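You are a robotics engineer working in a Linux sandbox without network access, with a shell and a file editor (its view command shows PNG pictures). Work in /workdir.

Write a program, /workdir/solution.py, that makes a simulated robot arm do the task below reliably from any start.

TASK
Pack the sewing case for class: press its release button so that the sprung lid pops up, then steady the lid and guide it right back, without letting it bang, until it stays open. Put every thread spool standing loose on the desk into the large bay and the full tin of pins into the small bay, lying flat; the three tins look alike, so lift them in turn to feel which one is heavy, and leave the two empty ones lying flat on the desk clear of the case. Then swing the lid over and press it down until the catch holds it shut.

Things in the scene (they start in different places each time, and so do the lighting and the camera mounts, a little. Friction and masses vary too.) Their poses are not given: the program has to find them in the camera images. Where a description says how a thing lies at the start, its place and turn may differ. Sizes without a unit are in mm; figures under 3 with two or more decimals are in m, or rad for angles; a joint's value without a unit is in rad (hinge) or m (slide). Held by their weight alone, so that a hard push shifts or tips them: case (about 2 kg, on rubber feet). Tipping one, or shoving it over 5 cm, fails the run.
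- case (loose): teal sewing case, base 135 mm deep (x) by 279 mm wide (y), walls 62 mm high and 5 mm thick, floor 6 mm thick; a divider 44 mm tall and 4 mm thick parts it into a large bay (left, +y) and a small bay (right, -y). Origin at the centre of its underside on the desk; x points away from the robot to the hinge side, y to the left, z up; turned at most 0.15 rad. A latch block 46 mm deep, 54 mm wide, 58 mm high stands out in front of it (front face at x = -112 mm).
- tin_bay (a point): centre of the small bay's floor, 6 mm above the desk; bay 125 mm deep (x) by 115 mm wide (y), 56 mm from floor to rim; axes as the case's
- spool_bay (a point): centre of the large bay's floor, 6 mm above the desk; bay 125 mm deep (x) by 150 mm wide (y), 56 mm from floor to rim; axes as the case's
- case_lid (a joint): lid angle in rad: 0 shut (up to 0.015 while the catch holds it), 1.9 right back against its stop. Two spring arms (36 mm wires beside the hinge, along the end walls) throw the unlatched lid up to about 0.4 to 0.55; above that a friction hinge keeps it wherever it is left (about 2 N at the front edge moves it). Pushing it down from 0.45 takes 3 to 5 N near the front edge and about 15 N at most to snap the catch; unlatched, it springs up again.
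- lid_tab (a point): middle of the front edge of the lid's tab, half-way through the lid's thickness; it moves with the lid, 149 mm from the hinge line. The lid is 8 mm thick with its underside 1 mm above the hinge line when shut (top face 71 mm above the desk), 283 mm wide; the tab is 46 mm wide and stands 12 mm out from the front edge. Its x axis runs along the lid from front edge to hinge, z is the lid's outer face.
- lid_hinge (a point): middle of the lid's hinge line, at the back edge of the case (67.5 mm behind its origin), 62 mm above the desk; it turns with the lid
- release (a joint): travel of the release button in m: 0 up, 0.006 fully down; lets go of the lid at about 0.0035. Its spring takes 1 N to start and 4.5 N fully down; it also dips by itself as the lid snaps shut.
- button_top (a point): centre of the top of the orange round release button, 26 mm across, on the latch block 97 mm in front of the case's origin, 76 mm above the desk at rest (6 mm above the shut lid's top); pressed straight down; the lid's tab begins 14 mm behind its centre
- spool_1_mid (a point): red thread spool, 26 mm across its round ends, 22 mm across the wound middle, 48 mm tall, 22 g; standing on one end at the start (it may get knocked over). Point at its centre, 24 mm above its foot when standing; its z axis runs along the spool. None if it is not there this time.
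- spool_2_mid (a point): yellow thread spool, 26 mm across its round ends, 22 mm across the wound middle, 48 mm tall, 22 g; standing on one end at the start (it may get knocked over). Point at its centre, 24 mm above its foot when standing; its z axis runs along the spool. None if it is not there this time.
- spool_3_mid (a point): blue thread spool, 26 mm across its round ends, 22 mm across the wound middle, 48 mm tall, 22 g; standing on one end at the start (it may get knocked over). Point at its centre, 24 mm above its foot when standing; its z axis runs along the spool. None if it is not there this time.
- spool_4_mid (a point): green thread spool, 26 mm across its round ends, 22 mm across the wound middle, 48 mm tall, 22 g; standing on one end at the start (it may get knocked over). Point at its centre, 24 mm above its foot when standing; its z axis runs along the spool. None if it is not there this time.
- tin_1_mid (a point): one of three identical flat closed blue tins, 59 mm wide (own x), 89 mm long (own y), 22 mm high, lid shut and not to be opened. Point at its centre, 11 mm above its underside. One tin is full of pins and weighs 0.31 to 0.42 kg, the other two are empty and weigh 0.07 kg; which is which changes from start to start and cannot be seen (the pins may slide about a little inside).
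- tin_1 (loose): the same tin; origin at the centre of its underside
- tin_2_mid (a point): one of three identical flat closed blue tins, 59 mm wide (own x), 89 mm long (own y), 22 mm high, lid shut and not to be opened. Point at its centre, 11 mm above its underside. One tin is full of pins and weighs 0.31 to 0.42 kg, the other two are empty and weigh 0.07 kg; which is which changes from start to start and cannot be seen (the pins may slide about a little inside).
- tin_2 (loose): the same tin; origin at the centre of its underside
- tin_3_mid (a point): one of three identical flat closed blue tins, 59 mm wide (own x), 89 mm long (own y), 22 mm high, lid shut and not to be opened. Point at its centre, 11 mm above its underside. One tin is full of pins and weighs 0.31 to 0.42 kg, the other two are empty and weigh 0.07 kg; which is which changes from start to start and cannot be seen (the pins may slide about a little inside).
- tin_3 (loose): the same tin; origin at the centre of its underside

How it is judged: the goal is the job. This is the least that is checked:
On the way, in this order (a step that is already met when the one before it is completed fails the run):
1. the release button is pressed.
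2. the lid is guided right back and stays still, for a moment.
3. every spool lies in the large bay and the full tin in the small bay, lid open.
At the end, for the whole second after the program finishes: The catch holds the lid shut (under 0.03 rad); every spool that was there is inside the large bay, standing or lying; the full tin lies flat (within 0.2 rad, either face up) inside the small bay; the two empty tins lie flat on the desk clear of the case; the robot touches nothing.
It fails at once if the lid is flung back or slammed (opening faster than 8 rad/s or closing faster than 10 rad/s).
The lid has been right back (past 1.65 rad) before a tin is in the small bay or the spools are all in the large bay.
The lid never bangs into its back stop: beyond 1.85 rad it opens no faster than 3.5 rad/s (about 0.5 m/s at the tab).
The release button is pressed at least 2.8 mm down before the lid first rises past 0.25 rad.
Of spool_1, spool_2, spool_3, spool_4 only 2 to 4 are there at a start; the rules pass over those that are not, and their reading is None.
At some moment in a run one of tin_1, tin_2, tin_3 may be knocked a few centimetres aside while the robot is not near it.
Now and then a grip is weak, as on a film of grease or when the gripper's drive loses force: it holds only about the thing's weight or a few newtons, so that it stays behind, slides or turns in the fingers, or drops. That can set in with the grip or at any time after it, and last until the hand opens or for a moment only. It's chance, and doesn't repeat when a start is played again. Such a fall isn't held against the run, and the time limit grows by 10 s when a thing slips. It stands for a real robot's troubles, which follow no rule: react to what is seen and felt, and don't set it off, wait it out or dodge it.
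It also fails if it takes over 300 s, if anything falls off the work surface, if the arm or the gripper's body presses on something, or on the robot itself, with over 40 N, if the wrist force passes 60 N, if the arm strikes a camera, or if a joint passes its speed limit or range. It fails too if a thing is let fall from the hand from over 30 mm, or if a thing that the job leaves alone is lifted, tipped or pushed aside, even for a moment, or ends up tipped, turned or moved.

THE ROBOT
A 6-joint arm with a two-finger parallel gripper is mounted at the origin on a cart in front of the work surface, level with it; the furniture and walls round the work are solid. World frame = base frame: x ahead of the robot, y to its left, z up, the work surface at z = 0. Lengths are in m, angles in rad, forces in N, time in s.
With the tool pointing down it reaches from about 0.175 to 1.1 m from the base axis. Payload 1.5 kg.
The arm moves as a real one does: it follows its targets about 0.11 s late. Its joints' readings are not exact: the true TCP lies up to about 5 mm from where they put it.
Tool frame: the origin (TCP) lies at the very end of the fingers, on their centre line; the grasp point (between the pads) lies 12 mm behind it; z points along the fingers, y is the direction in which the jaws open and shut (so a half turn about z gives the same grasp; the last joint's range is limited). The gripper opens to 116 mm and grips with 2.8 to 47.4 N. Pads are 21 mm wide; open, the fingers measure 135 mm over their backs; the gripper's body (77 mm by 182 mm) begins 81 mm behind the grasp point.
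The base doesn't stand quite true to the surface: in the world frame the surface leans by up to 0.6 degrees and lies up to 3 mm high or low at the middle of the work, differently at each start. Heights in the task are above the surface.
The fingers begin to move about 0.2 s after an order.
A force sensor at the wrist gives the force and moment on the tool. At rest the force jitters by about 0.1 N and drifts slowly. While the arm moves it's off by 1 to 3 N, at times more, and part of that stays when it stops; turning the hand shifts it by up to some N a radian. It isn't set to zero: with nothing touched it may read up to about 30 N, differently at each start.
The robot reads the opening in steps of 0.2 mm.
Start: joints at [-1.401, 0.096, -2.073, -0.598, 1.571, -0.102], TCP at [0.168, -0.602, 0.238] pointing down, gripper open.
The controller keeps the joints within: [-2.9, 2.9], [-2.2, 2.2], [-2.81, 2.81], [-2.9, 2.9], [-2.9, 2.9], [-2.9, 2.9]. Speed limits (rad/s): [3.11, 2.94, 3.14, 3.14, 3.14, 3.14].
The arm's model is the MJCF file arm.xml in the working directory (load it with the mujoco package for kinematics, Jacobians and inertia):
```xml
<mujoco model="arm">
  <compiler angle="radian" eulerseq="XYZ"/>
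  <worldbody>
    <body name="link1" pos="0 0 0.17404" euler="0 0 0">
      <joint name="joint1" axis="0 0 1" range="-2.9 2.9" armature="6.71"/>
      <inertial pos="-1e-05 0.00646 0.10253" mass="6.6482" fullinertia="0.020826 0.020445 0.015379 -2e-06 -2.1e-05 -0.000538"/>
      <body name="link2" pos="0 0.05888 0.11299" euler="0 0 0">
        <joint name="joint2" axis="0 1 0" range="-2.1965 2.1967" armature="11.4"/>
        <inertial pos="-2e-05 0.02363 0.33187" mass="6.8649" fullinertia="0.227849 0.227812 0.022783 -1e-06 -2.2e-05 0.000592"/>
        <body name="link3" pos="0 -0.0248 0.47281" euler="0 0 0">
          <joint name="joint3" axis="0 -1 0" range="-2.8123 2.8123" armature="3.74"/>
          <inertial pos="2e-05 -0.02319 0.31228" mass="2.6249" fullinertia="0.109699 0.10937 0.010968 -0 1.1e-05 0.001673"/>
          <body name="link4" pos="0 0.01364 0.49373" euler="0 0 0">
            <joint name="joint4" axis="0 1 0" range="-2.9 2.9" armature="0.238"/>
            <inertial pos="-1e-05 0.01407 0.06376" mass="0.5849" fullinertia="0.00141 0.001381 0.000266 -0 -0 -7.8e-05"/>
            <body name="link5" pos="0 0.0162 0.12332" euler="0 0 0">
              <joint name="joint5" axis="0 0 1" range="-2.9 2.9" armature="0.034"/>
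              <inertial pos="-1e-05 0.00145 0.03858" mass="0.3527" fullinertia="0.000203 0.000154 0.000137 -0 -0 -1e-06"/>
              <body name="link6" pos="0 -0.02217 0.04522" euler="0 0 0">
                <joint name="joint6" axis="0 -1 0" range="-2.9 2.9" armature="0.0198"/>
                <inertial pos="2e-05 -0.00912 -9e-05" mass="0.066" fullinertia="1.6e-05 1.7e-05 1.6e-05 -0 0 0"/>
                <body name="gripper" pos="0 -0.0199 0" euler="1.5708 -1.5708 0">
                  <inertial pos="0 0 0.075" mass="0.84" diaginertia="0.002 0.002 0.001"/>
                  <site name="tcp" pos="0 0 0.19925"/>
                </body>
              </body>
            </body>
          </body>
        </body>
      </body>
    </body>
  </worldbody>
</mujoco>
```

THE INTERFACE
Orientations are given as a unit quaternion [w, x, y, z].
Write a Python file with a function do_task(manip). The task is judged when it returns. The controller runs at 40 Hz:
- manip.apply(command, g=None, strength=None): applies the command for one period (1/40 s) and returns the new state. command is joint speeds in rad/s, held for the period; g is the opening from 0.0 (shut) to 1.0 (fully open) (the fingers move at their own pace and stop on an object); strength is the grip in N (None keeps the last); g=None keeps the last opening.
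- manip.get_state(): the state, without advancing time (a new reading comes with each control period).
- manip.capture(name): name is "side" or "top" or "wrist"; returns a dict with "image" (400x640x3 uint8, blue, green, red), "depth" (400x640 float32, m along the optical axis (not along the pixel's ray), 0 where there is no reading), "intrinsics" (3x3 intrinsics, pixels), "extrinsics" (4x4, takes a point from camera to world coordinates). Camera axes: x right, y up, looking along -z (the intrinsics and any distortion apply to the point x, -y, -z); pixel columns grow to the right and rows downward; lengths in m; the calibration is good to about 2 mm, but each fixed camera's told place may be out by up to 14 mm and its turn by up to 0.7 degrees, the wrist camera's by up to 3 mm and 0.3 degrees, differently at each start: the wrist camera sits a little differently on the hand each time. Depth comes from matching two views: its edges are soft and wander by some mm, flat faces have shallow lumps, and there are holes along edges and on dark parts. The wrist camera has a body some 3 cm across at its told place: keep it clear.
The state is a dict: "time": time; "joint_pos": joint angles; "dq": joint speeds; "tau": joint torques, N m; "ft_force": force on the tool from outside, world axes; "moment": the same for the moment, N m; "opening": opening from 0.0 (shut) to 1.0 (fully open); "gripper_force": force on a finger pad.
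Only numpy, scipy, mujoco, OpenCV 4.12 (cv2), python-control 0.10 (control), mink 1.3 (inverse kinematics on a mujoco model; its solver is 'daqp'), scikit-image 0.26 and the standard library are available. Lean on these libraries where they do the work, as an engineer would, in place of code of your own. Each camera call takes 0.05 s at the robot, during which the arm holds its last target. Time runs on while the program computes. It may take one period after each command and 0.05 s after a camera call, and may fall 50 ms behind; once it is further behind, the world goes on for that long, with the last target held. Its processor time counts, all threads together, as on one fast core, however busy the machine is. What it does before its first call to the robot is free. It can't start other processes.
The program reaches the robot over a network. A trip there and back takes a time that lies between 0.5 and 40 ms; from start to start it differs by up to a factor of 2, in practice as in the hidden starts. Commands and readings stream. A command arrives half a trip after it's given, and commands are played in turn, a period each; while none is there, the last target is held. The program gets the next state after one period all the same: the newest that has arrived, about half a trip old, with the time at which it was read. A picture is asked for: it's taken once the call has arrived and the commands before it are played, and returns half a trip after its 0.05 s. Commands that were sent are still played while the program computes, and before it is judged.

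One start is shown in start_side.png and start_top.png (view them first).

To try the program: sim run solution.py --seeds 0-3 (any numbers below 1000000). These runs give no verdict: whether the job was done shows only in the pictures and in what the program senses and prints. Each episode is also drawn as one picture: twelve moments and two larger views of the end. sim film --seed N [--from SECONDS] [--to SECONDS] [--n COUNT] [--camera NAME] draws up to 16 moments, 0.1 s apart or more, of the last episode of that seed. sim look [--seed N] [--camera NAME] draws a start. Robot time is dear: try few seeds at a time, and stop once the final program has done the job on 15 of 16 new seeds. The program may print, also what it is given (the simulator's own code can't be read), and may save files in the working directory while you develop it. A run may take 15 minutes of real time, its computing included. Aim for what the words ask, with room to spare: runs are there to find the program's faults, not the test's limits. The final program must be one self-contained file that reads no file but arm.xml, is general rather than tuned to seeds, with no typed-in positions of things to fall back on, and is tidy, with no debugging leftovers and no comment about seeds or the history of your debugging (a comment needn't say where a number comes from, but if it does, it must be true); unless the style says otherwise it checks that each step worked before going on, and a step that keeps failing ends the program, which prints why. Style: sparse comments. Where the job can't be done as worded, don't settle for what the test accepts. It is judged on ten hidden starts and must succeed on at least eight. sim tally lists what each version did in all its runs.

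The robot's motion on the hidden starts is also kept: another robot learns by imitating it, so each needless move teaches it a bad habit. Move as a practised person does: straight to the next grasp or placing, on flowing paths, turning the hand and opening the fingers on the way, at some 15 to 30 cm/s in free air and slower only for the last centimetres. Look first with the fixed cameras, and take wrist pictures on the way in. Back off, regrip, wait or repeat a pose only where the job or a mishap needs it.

View /workdir/start_side.png

View /workdir/start_top.png

```bash
cd /workdir; ls -la; cat arm.xml | head -5; sim --help; sim run --help; sim look --help; sim film --help; nproc; python -V
```

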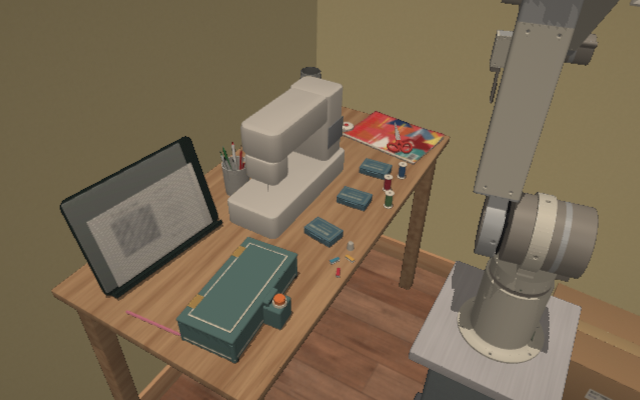

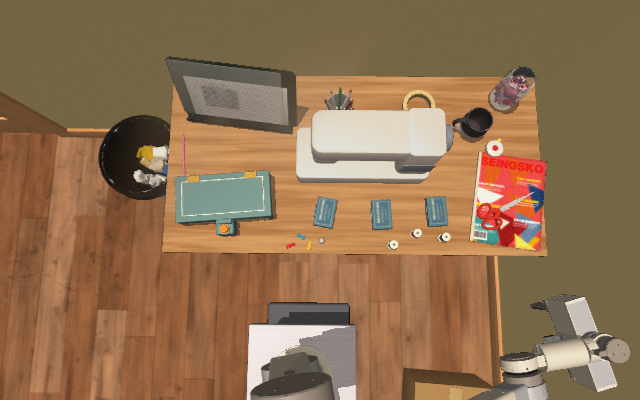

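```text
total 644
drwxr-xr-x  3 agent agent   4096 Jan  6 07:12 .
drwxr-xr-x 23 root  root    4096 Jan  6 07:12 ..
-rw-r--r--  1 agent agent   2090 Jan  1  1970 arm.xml
drwxr-xr-x  2 agent agent   4096 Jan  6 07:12 pics
-rw-r--r--  1 agent agent 275656 Jan  1  1970 start_side.png
-rw-r--r--  1 agent agent 361225 Jan  1  1970 start_top.png
<mujoco model="arm">
  <compiler angle="radian" eulerseq="XYZ"/>
  <worldbody>
    <body name="link1" pos="0 0 0.17404" euler="0 0 0">
      <joint name="joint1" axis="0 0 1" range="-2.9 2.9" armature="6.71"/>
usage: sim [-h] {run,look,film,tally} ...

positional arguments:
  {run,look,film,tally}

options:
  -h, --help            show this help message and exit
usage: sim run [-h] [--seeds SEEDS] [--film] program

positional arguments:
  program

options:
  -h, --help     show this help message and exit
  --seeds SEEDS
  --film
usage: sim look [-h] [--seed SEED] [--camera CAMERA]

options:
  -h, --help       show this help message and exit
  --seed SEED
  --camera CAMERA
usage: sim film [-h] [--seed SEED] [--from START] [--to STOP] [--n N]
                [--camera CAMERA]

options:
  -h, --help       show this help message and exit
  --seed SEED
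  --from START
  --to STOP
  --n N
  --camera CAMERA
4
Python 3.13.15
```

```bash
cd /workdir; for s in 1 2 3 4 5 6; do sim look --seed $s --camera top; done; sim look --seed 1 --camera wrist; sim look --seed 1; ls pics; sim tally
```

```text
picture: /workdir/pics/look_1.png
picture: /workdir/pics/look_2.png
picture: /workdir/pics/look_3.png
picture: /workdir/pics/look_4.png
picture: /workdir/pics/look_5.png
picture: /workdir/pics/look_6.png
picture: /workdir/pics/look_7.png
picture: /workdir/pics/look_8.png
look_1.png
look_2.png
look_3.png
look_4.png
look_5.png
look_6.png
look_7.png
look_8.png
no runs yet
```

```bash
cd /workdir; python -c "
import cv2,numpy as np
im=[cv2.imread(f'pics/look_{i}.png') for i in range(1,9)]
print([i.shape for i in im])
im=[cv2.resize(i,(640,400)) for i in im]
cv2.imwrite('m.png',np.vstack([np.hstack(im[i:i+2]) for i in range(0,8,2)]))"
```

View /workdir/m.png

```text
[(400, 640, 3), (400, 640, 3), (400, 640, 3), (400, 640, 3), (400, 640, 3), (400, 640, 3), (400, 640, 3), (400, 640, 3)]
```

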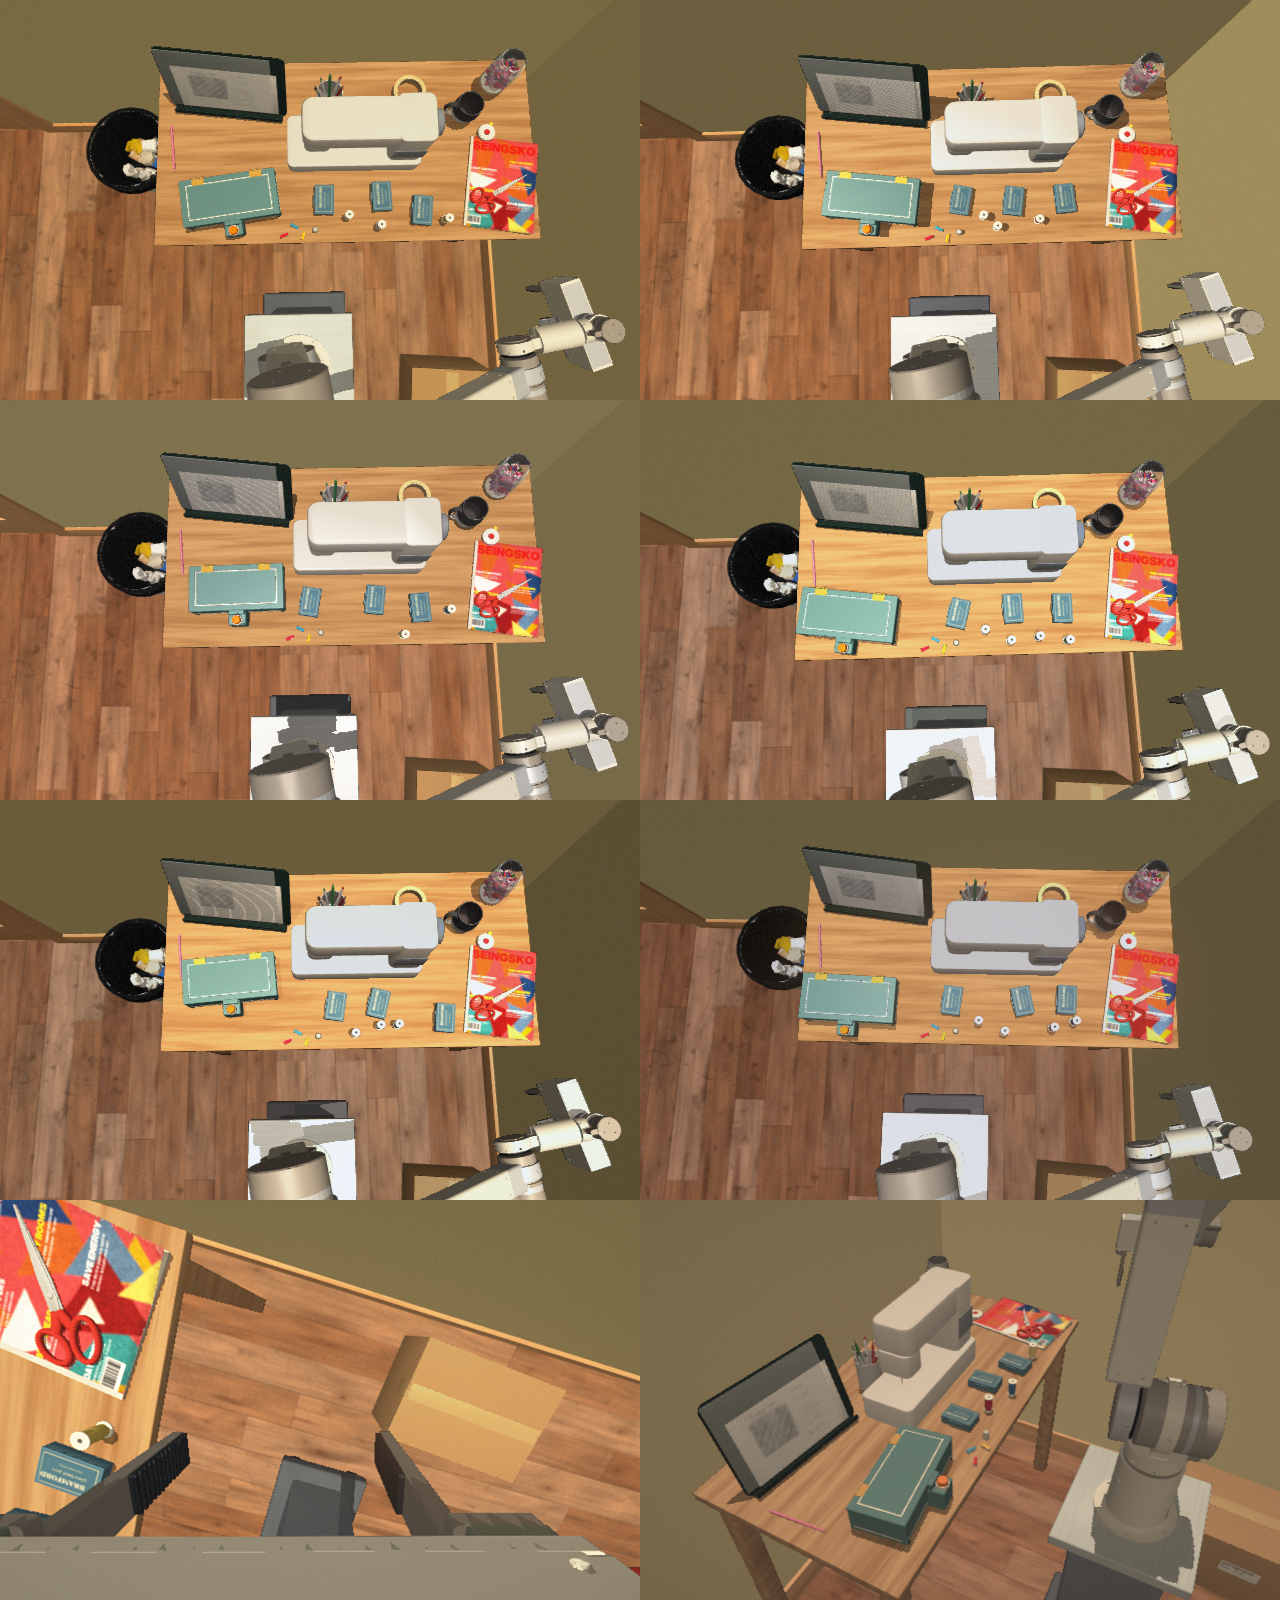

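```bash
cd /workdir; mkdir -p d; cat > probe.py <<'E'
import pickle,time,numpy as np
def do_task(m):
    d={'s':m.get_state()}
    for n in ('top','side','wrist'):
        d[n]=m.capture(n)
    d['top2']=m.capture('top')
    name=f'd/p_{time.time():.0f}_{np.random.randint(1000)}.pkl'
    pickle.dump(d,open(name,'wb')); print(name); print(d['s'])
    for n in ('top','side','wrist'): print(n,d[n].keys(),d[n]['intrinsics'],d[n]['extrinsics'])
E
time sim run probe.py --seeds 1-6; ls d pics
```

```text
seed 1: ran (1.59 s)
  peaks (forces smoothed over 0.04 s; joint_speed as a share of its limit): {'wrist_N': 0.02, 'joint_speed': 0.0}
  printed:
    d/p_1799219572_554.pkl
    {'time': 0.0, 'joint_pos': array([-1.40050369,  0.09601496, -2.07383137, -0.59747725,  1.57079658,
           -0.102499  ]), 'dq': array([-0.00030784,  0.00052161, -0.00139032, -0.00098478,  0.00186031,
            0.00127825]), 'tau': array([ 1.77116125e-01, -2.84947070e+01,  2.08503789e+01, -2.37705253e+00,
            1.62803819e-02,  9.25845308e-03]), 'ft_force': array([  2.30524963, -14.74455833,  -6.68195573]), 'moment': array([ 0.04258354, -0.00790431,  0.04100626]), 'gripper_force': 0.0, 'opening': 0.9994828477848646}
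    top dict_keys(['image', 'depth', 'intrinsics', 'extrinsics']) [[448.23648229   0.         319.61575876]
     [  0.         448.23648229 195.55619205]
     [  0.           0.           1.        ]] [[-1.88457307e-02  9.90828187e-01 -1.33807110e-01  3.09156403e-01]
     [-9.99822233e-01 -1.87542275e-02  1.94431621e-03 -5.11525087e-02]
     [-5.82965694e-04  1.33819966e-01  9.91005488e-01  1.36443921e+00]
     [ 0.00000000e+00  0.00000000e+00  0.00000000e+00  1.00000000e+00]]
    side dict_keys(['image', 'depth', 'intrinsics', 'extrinsics']) [[507.51708276   0.         316.03465673]
     [  0.         507.51708276 201.32011461]
     [  0.           0.           1.        ]] [[-0.88809691  0.30073438 -0.34762439  0.02756001]
     [-0.45962694 -0.57246607  0.67898871  0.83056741]
     [ 0.00519208  0.76278531  0.64663097  0.93450689]
     [ 0.          0.          0.          1.        ]]
    wrist dict_keys(['image', 'depth', 'intrinsics', 'extrinsics']) [[304.47023972   0.         317.79044755]
     [  0.         304.47023972 202.30380777]
     [  0.           0.           1.        ]] [[-9.62675559e-01  2.62318847e-01  6.66677644e-02  1.67304812e-01]
     [-2.70657250e-01 -9.33603093e-01 -2.34797609e-01 -6.77156690e-01]
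     [ 6.49392833e-04 -2.44078033e-01  9.69755377e-01  4.16273400e-01]
     [ 0.00000000e+00  0.00000000e+00  0.00000000e+00  1.00000000e+00]]
seed 2: ran (1.59 s)
  peaks (forces smoothed over 0.04 s; joint_speed as a share of its limit): {'wrist_N': 0.02, 'joint_speed': 0.0}
  printed:
    d/p_1799219572_821.pkl
    {'time': 0.0, 'joint_pos': array([-1.40049349,  0.09601107, -2.0738311 , -0.59747476,  1.5707998 ,
           -0.10249647]), 'dq': array([-0.0006359 , -0.00084741,  0.00125342, -0.00017157,  0.00110617,
           -0.00127582]), 'tau': array([-9.64008993e-02, -2.82605985e+01,  2.09106913e+01, -2.38361419e+00,
           -4.26501465e-03, -7.14976131e-03]), 'ft_force': array([ -0.60155639,  -5.62169211, -22.23696633]), 'moment': array([ 0.10896372, -0.33888214,  0.08358581]), 'gripper_force': 0.0, 'opening': 0.9994828477848646}
    top dict_keys(['image', 'depth', 'intrinsics', 'extrinsics']) [[448.23648229   0.         319.61575876]
     [  0.         448.23648229 195.55619205]
     [  0.           0.           1.        ]] [[-0.03031403  0.98550225 -0.16693226  0.2886887 ]
     [-0.99940079 -0.03267562 -0.01141802 -0.07296392]
     [-0.0167071   0.16648611  0.98590225  1.39962966]
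     [ 0.          0.          0.          1.        ]]
    side dict_keys(['image', 'depth', 'intrinsics', 'extrinsics']) [[507.51708276   0.         316.03465673]
     [  0.         507.51708276 201.32011461]
     [  0.           0.           1.        ]] [[-0.87406915  0.29300525 -0.38749328  0.02548862]
     [-0.48479877 -0.57731875  0.65701842  0.82348039]
     [-0.03119729  0.7621358   0.6466651   0.93230044]
     [ 0.          0.          0.          1.        ]]
    wrist dict_keys(['image', 'depth', 'intrinsics', 'extrinsics']) [[304.47023972   0.         317.79044755]
     [  0.         304.47023972 202.30380777]
     [  0.           0.           1.        ]] [[-9.62673804e-01  2.62326538e-01  6.66628403e-02  1.67313607e-01]
     [-2.70663505e-01 -9.33601674e-01 -2.34796040e-01 -6.77154680e-01]
     [ 6.43306852e-04 -2.44075195e-01  9.69756096e-01  4.16272476e-01]
     [ 0.00000000e+00  0.00000000e+00  0.00000000e+00  1.00000000e+00]]
seed 3: ran (1.58 s)
  peaks (forces smoothed over 0.04 s; joint_speed as a share of its limit): {'wrist_N': 0.02, 'joint_speed': 0.0}
  printed:
    d/p_1799219572_674.pkl
    {'time': 0.0, 'joint_pos': array([-1.40049298,  0.09601447, -2.07383213, -0.59747559,  1.57080993,
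           -0.10249995]), 'dq': array([-0.00082972,  0.00097714,  0.0002133 ,  0.00082237, -0.00055413,
           -0.00100663]), 'tau': array([-2.20516834e-01, -2.85099526e+01,  2.08443039e+01, -2.36776642e+00,
           -6.06046867e-03, -1.52910562e-03]), 'ft_force': array([ 7.30094063, -0.01737124,  0.7052252 ]), 'moment': array([-0.0107013 , -0.09288932,  0.06390258]), 'gripper_force': 0.0, 'opening': 0.9994828477848646}
    top dict_keys(['image', 'depth', 'intrinsics', 'extrinsics']) [[448.23648229   0.         319.61575876]
     [  0.         448.23648229 195.55619205]
     [  0.           0.           1.        ]] [[-1.20472153e-02  9.87242824e-01 -1.58765456e-01  2.91656374e-01]
     [-9.99922654e-01 -1.23850780e-02 -1.13876081e-03 -6.71841365e-02]
     [-3.09055600e-03  1.58739457e-01  9.87315670e-01  1.38939919e+00]
     [ 0.00000000e+00  0.00000000e+00  0.00000000e+00  1.00000000e+00]]
    side dict_keys(['image', 'depth', 'intrinsics', 'extrinsics']) [[507.51708276   0.         316.03465673]
     [  0.         507.51708276 201.32011461]
     [  0.           0.           1.        ]] [[-0.85377186  0.34140583 -0.39308481 -0.00769909]
     [-0.52044246 -0.53845043  0.66272979  0.82839025]
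     [ 0.01460313  0.77039807  0.63739592  0.92077804]
     [ 0.          0.          0.          1.        ]]
    wrist dict_keys(['image', 'depth', 'intrinsics', 'extrinsics']) [[304.47023972   0.         317.79044755]
     [  0.         304.47023972 202.30380777]
     [  0.           0.           1.        ]] [[-9.62672931e-01  2.62330429e-01  6.66601322e-02  1.67312303e-01]
     [-2.70666619e-01 -9.33600280e-01 -2.34797995e-01 -6.77155752e-01]
     [ 6.39259281e-04 -2.44076347e-01  9.69755809e-01  4.16274239e-01]
     [ 0.00000000e+00  0.00000000e+00  0.00000000e+00  1.00000000e+00]]
seed 4: ran (1.58 s)
  peaks (forces smoothed over 0.04 s; joint_speed as a share of its limit): {'wrist_N': 0.03, 'joint_speed': 0.0}
  printed:
    d/p_1799219573_752.pkl
    {'time': 0.0, 'joint_pos': array([-1.40050225,  0.09601633, -2.07383387, -0.59747358,  1.57079837,
           -0.10250051]), 'dq': array([-0.00010745,  0.00048998, -0.00042977, -0.00043293, -0.00087609,
            0.00069692]), 'tau': array([ 1.41014930e-01, -2.05343463e+01,  1.64040238e+01, -2.37309538e+00,
           -4.76015354e-03, -5.25207373e-03]), 'ft_force': array([-18.18398886,  -1.53177473,  -5.49411677]), 'moment': array([-0.0842155 ,  0.50249429,  0.1481488 ]), 'gripper_force': 0.0, 'opening': 0.9994828477848646}
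    top dict_keys(['image', 'depth', 'intrinsics', 'extrinsics']) [[448.23648229   0.         319.61575876]
     [  0.         448.23648229 195.55619205]
     [  0.           0.           1.        ]] [[-0.0378074   0.98611968 -0.16167432  0.30967065]
     [-0.99927515 -0.03658877  0.01050932 -0.05245885]
     [ 0.00444798  0.16195445  0.98678821  1.36013214]
     [ 0.          0.          0.          1.        ]]
    side dict_keys(['image', 'depth', 'intrinsics', 'extrinsics']) [[507.51708276   0.         316.03465673]
     [  0.         507.51708276 201.32011461]
     [  0.           0.           1.        ]] [[-0.86094954  0.34169327 -0.37684426  0.0139729 ]
     [-0.50790775 -0.53634273  0.67406691  0.83022094]
     [ 0.02820644  0.77173972  0.63531269  0.93622455]
     [ 0.          0.          0.          1.        ]]
    wrist dict_keys(['image', 'depth', 'intrinsics', 'extrinsics']) [[304.47023972   0.         317.79044755]
     [  0.         304.47023972 202.30380777]
     [  0.           0.           1.        ]] [[-9.62675282e-01  2.62320024e-01  6.66671333e-02  1.67304561e-01]
     [-2.70658240e-01 -9.33601769e-01 -2.34801733e-01 -6.77155185e-01]
     [ 6.47357286e-04 -2.44081834e-01  9.69754422e-01  4.16270521e-01]
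     [ 0.00000000e+00  0.00000000e+00  0.00000000e+00  1.00000000e+00]]
seed 5: ran (1.58 s)
  peaks (forces smoothed over 0.04 s; joint_speed as a share of its limit): {'wrist_N': 0.03, 'joint_speed': 0.0}
  printed:
    d/p_1799219575_229.pkl
    {'time': 0.0, 'joint_pos': array([-1.40049607,  0.09600687, -2.07383356, -0.59747857,  1.57080251,
           -0.10250345]), 'dq': array([ 0.00058964,  0.00213809, -0.00105289, -0.00185693,  0.000691  ,
            0.00010135]), 'tau': array([-8.23025138e-02, -2.02567575e+01,  2.09248128e+01, -2.37656876e+00,
           -1.38919942e-02,  4.54140400e-03]), 'ft_force': array([  3.54231654, -18.19701186,  -3.55727826]), 'moment': array([-1.23788073, -0.12983803, -0.5746689 ]), 'gripper_force': 0.0, 'opening': 0.9994828477848646}
    top dict_keys(['image', 'depth', 'intrinsics', 'extrinsics']) [[448.23648229   0.         319.61575876]
     [  0.         448.23648229 195.55619205]
     [  0.           0.           1.        ]] [[-0.02504493  0.98434537 -0.17446188  0.27888725]
     [-0.99965627 -0.02601306 -0.00326442 -0.06804497]
     [-0.0077516   0.17432016  0.98465852  1.38748819]
     [ 0.          0.          0.          1.        ]]
    side dict_keys(['image', 'depth', 'intrinsics', 'extrinsics']) [[507.51708276   0.         316.03465673]
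     [  0.         507.51708276 201.32011461]
     [  0.           0.           1.        ]] [[-0.88236568  0.293872   -0.36751879  0.02655871]
     [-0.46993631 -0.5906487   0.65596798  0.8111326 ]
     [-0.02430387  0.75151405  0.65926926  0.92816266]
     [ 0.          0.          0.          1.        ]]
    wrist dict_keys(['image', 'depth', 'intrinsics', 'extrinsics']) [[304.47023972   0.         317.79044755]
     [  0.         304.47023972 202.30380777]
     [  0.           0.           1.        ]] [[-9.62673791e-01  2.62326443e-01  6.66634085e-02  1.67312389e-01]
     [-2.70663551e-01 -9.33601877e-01 -2.34795183e-01 -6.77154548e-01]
     [ 6.44098246e-04 -2.44074523e-01  9.69756264e-01  4.16274092e-01]
     [ 0.00000000e+00  0.00000000e+00  0.00000000e+00  1.00000000e+00]]
seed 6: ran (1.57 s)
  peaks (forces smoothed over 0.04 s; joint_speed as a share of its limit): {'wrist_N': 0.05, 'joint_speed': 0.0}
  printed:
    d/p_1799219575_951.pkl
    {'time': 0.0, 'joint_pos': array([-1.40050547,  0.09601039, -2.07383569, -0.59747623,  1.5707936 ,
           -0.10249689]), 'dq': array([-0.00114461,  0.00155144,  0.00026906, -0.0014419 , -0.00070755,
            0.00040002]), 'tau': array([ 1.21781570e-01, -2.04174990e+01,  1.64425089e+01, -2.36744530e+00,
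            1.40155875e-02,  4.45543544e-03]), 'ft_force': array([-8.07767669, 20.58548004,  2.29197492]), 'moment': array([ 0.63984165,  0.31021792, -0.57279167]), 'gripper_force': 0.0, 'opening': 0.9994828477848646}
    top dict_keys(['image', 'depth', 'intrinsics', 'extrinsics']) [[448.23648229   0.         319.61575876]
     [  0.         448.23648229 195.55619205]
     [  0.           0.           1.        ]] [[ 2.67911266e-02  9.87715455e-01 -1.53949390e-01  2.92830108e-01]
     [-9.99640349e-01  2.66543650e-02 -2.95267685e-03 -7.52752168e-02]
     [ 1.18701869e-03  1.53973128e-01  9.88074323e-01  1.39891765e+00]
     [ 0.00000000e+00  0.00000000e+00  0.00000000e+00  1.00000000e+00]]
    side dict_keys(['image', 'depth', 'intrinsics', 'extrinsics']) [[507.51708276   0.         316.03465673]
     [  0.         507.51708276 201.32011461]
     [  0.           0.           1.        ]] [[-8.66454999e-01  3.26789254e-01 -3.77444722e-01  8.30643362e-03]
     [-4.99255140e-01 -5.66837554e-01  6.55316330e-01  8.26705617e-01]
     [ 2.00491327e-04  7.56243328e-01  6.54290447e-01  9.45008221e-01]
     [ 0.00000000e+00  0.00000000e+00  0.00000000e+00  1.00000000e+00]]
    wrist dict_keys(['image', 'depth', 'intrinsics', 'extrinsics']) [[304.47023972   0.         317.79044755]
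     [  0.         304.47023972 202.30380777]
     [  0.           0.           1.        ]] [[-9.62675320e-01  2.62319890e-01  6.66671139e-02  1.67305226e-01]
     [-2.70658104e-01 -9.33602082e-01 -2.34800645e-01 -6.77155141e-01]
     [ 6.47677029e-04 -2.44080780e-01  9.69754687e-01  4.16272003e-01]
     [ 0.00000000e+00  0.00000000e+00  0.00000000e+00  1.00000000e+00]]
6 run
d:
p_1799219572_554.pkl
p_1799219572_674.pkl
p_1799219572_821.pkl
p_1799219573_752.pkl
p_1799219575_229.pkl
p_1799219575_951.pkl

pics:
look_1.png
look_2.png
look_3.png
look_4.png
look_5.png
look_6.png
look_7.png
look_8.png

real	0m6.952s
user	0m0.022s
sys	0m0.004s
```

```bash
cd /workdir; cat > an.py <<'E'
import pickle,glob,numpy as np,cv2,mujoco
np.set_printoptions(precision=4,suppress=True,linewidth=150)
def cloud(c):
    K=c['intrinsics'];T=c['extrinsics'];d=c['depth']
    v,u=np.mgrid[:400,:640]
    p=np.stack([(u-K[0,2])/K[0,0]*d,-(v-K[1,2])/K[1,1]*d,-d],-1)
    return p@T[:3,:3].T+T[:3,3]
E
cat > a1.py <<'E'
from an import *
import matplotlib; 
E
python -c "import matplotlib" ; cat > a1.py <<'E'
from an import *
f=sorted(glob.glob('d/p_*'))
d=pickle.load(open(f[4],'rb'))
m=mujoco.MjModel.from_xml_path('arm.xml');D=mujoco.MjData(m);D.qpos[:]=d['s']['joint_pos'];mujoco.mj_forward(m,D)
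T=np.eye(4);T[:3,:3]=D.site_xmat[0].reshape(3,3);T[:3,3]=D.site_xpos[0];print(T);print(np.linalg.inv(T)@d['wrist']['extrinsics'])
out=[]
for n in('top','side'):
    c=d[n];P=cloud(c);z=P[...,2]
    h=cv2.applyColorMap(np.clip((z+.02)/.12*255,0,255).astype(np.uint8),cv2.COLORMAP_TURBO);h[c['depth']==0]=0
    sl=(slice(120,270),slice(140,500)) if n=='top' else (slice(120,400),slice(120,480))
    out+= [cv2.resize(x[sl],None,fx=4,fy=4 ,interpolation=cv2.INTER_NEAREST) for x in (c['image'],h)]
cv2.imwrite('m.png',np.vstack(out[:2]));cv2.imwrite('m2.png',cv2.resize(np.hstack(out[2:]),None,fx=.6,fy=.6))
P=cloud(d['top'])
for (u,v) in [(230,180),(235,208),(335,205),(445,215),(370,120),(370,145),(370,170),(298,170),(200,65),(280,75),(220,118),(285,126),(165,245),(535,240),(500,180)]: print(u,v,P[v,u])
E
python a1.py
```

View /workdir/m.png

View /workdir/m2.png

```text
[[ 0.2694 -0.963  -0.0003  0.1683]
 [-0.963  -0.2694  0.0015 -0.6014]
 [-0.0016 -0.0002 -1.      0.2377]
 [ 0.      0.      0.      1.    ]]
[[ 0.0013  0.9701  0.2426  0.0724]
 [ 1.     -0.001  -0.0011  0.0213]
 [-0.0008  0.2426 -0.9701 -0.1787]
 [ 0.      0.      0.      1.    ]]
230 180 [0.5685 0.2061 0.0627]
235 208 [0.4832 0.1912 0.0583]
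335 205 [ 0.4912 -0.1104  0.0146]
445 215 [ 0.4524 -0.4508  0.0046]
370 120 [ 0.6733 -0.2006  0.2703]
370 145 [ 0.604  -0.1969  0.2764]
370 170 [ 0.5889 -0.2186  0.0595]
298 170 [ 0.5934 -0.0002  0.0652]
200 65 [0.859  0.2574 0.232 ]
280 75 [0.8302 0.0376 0.2172]
220 118 [ 0.7905  0.2546 -0.0038]
285 126 [0.756  0.0428 0.0001]
165 245 [ 0.3837  0.4256 -0.0207]
535 240 [ 0.3692 -0.7289 -0.0131]
500 180 [ 0.5609 -0.6361 -0.0068]
```

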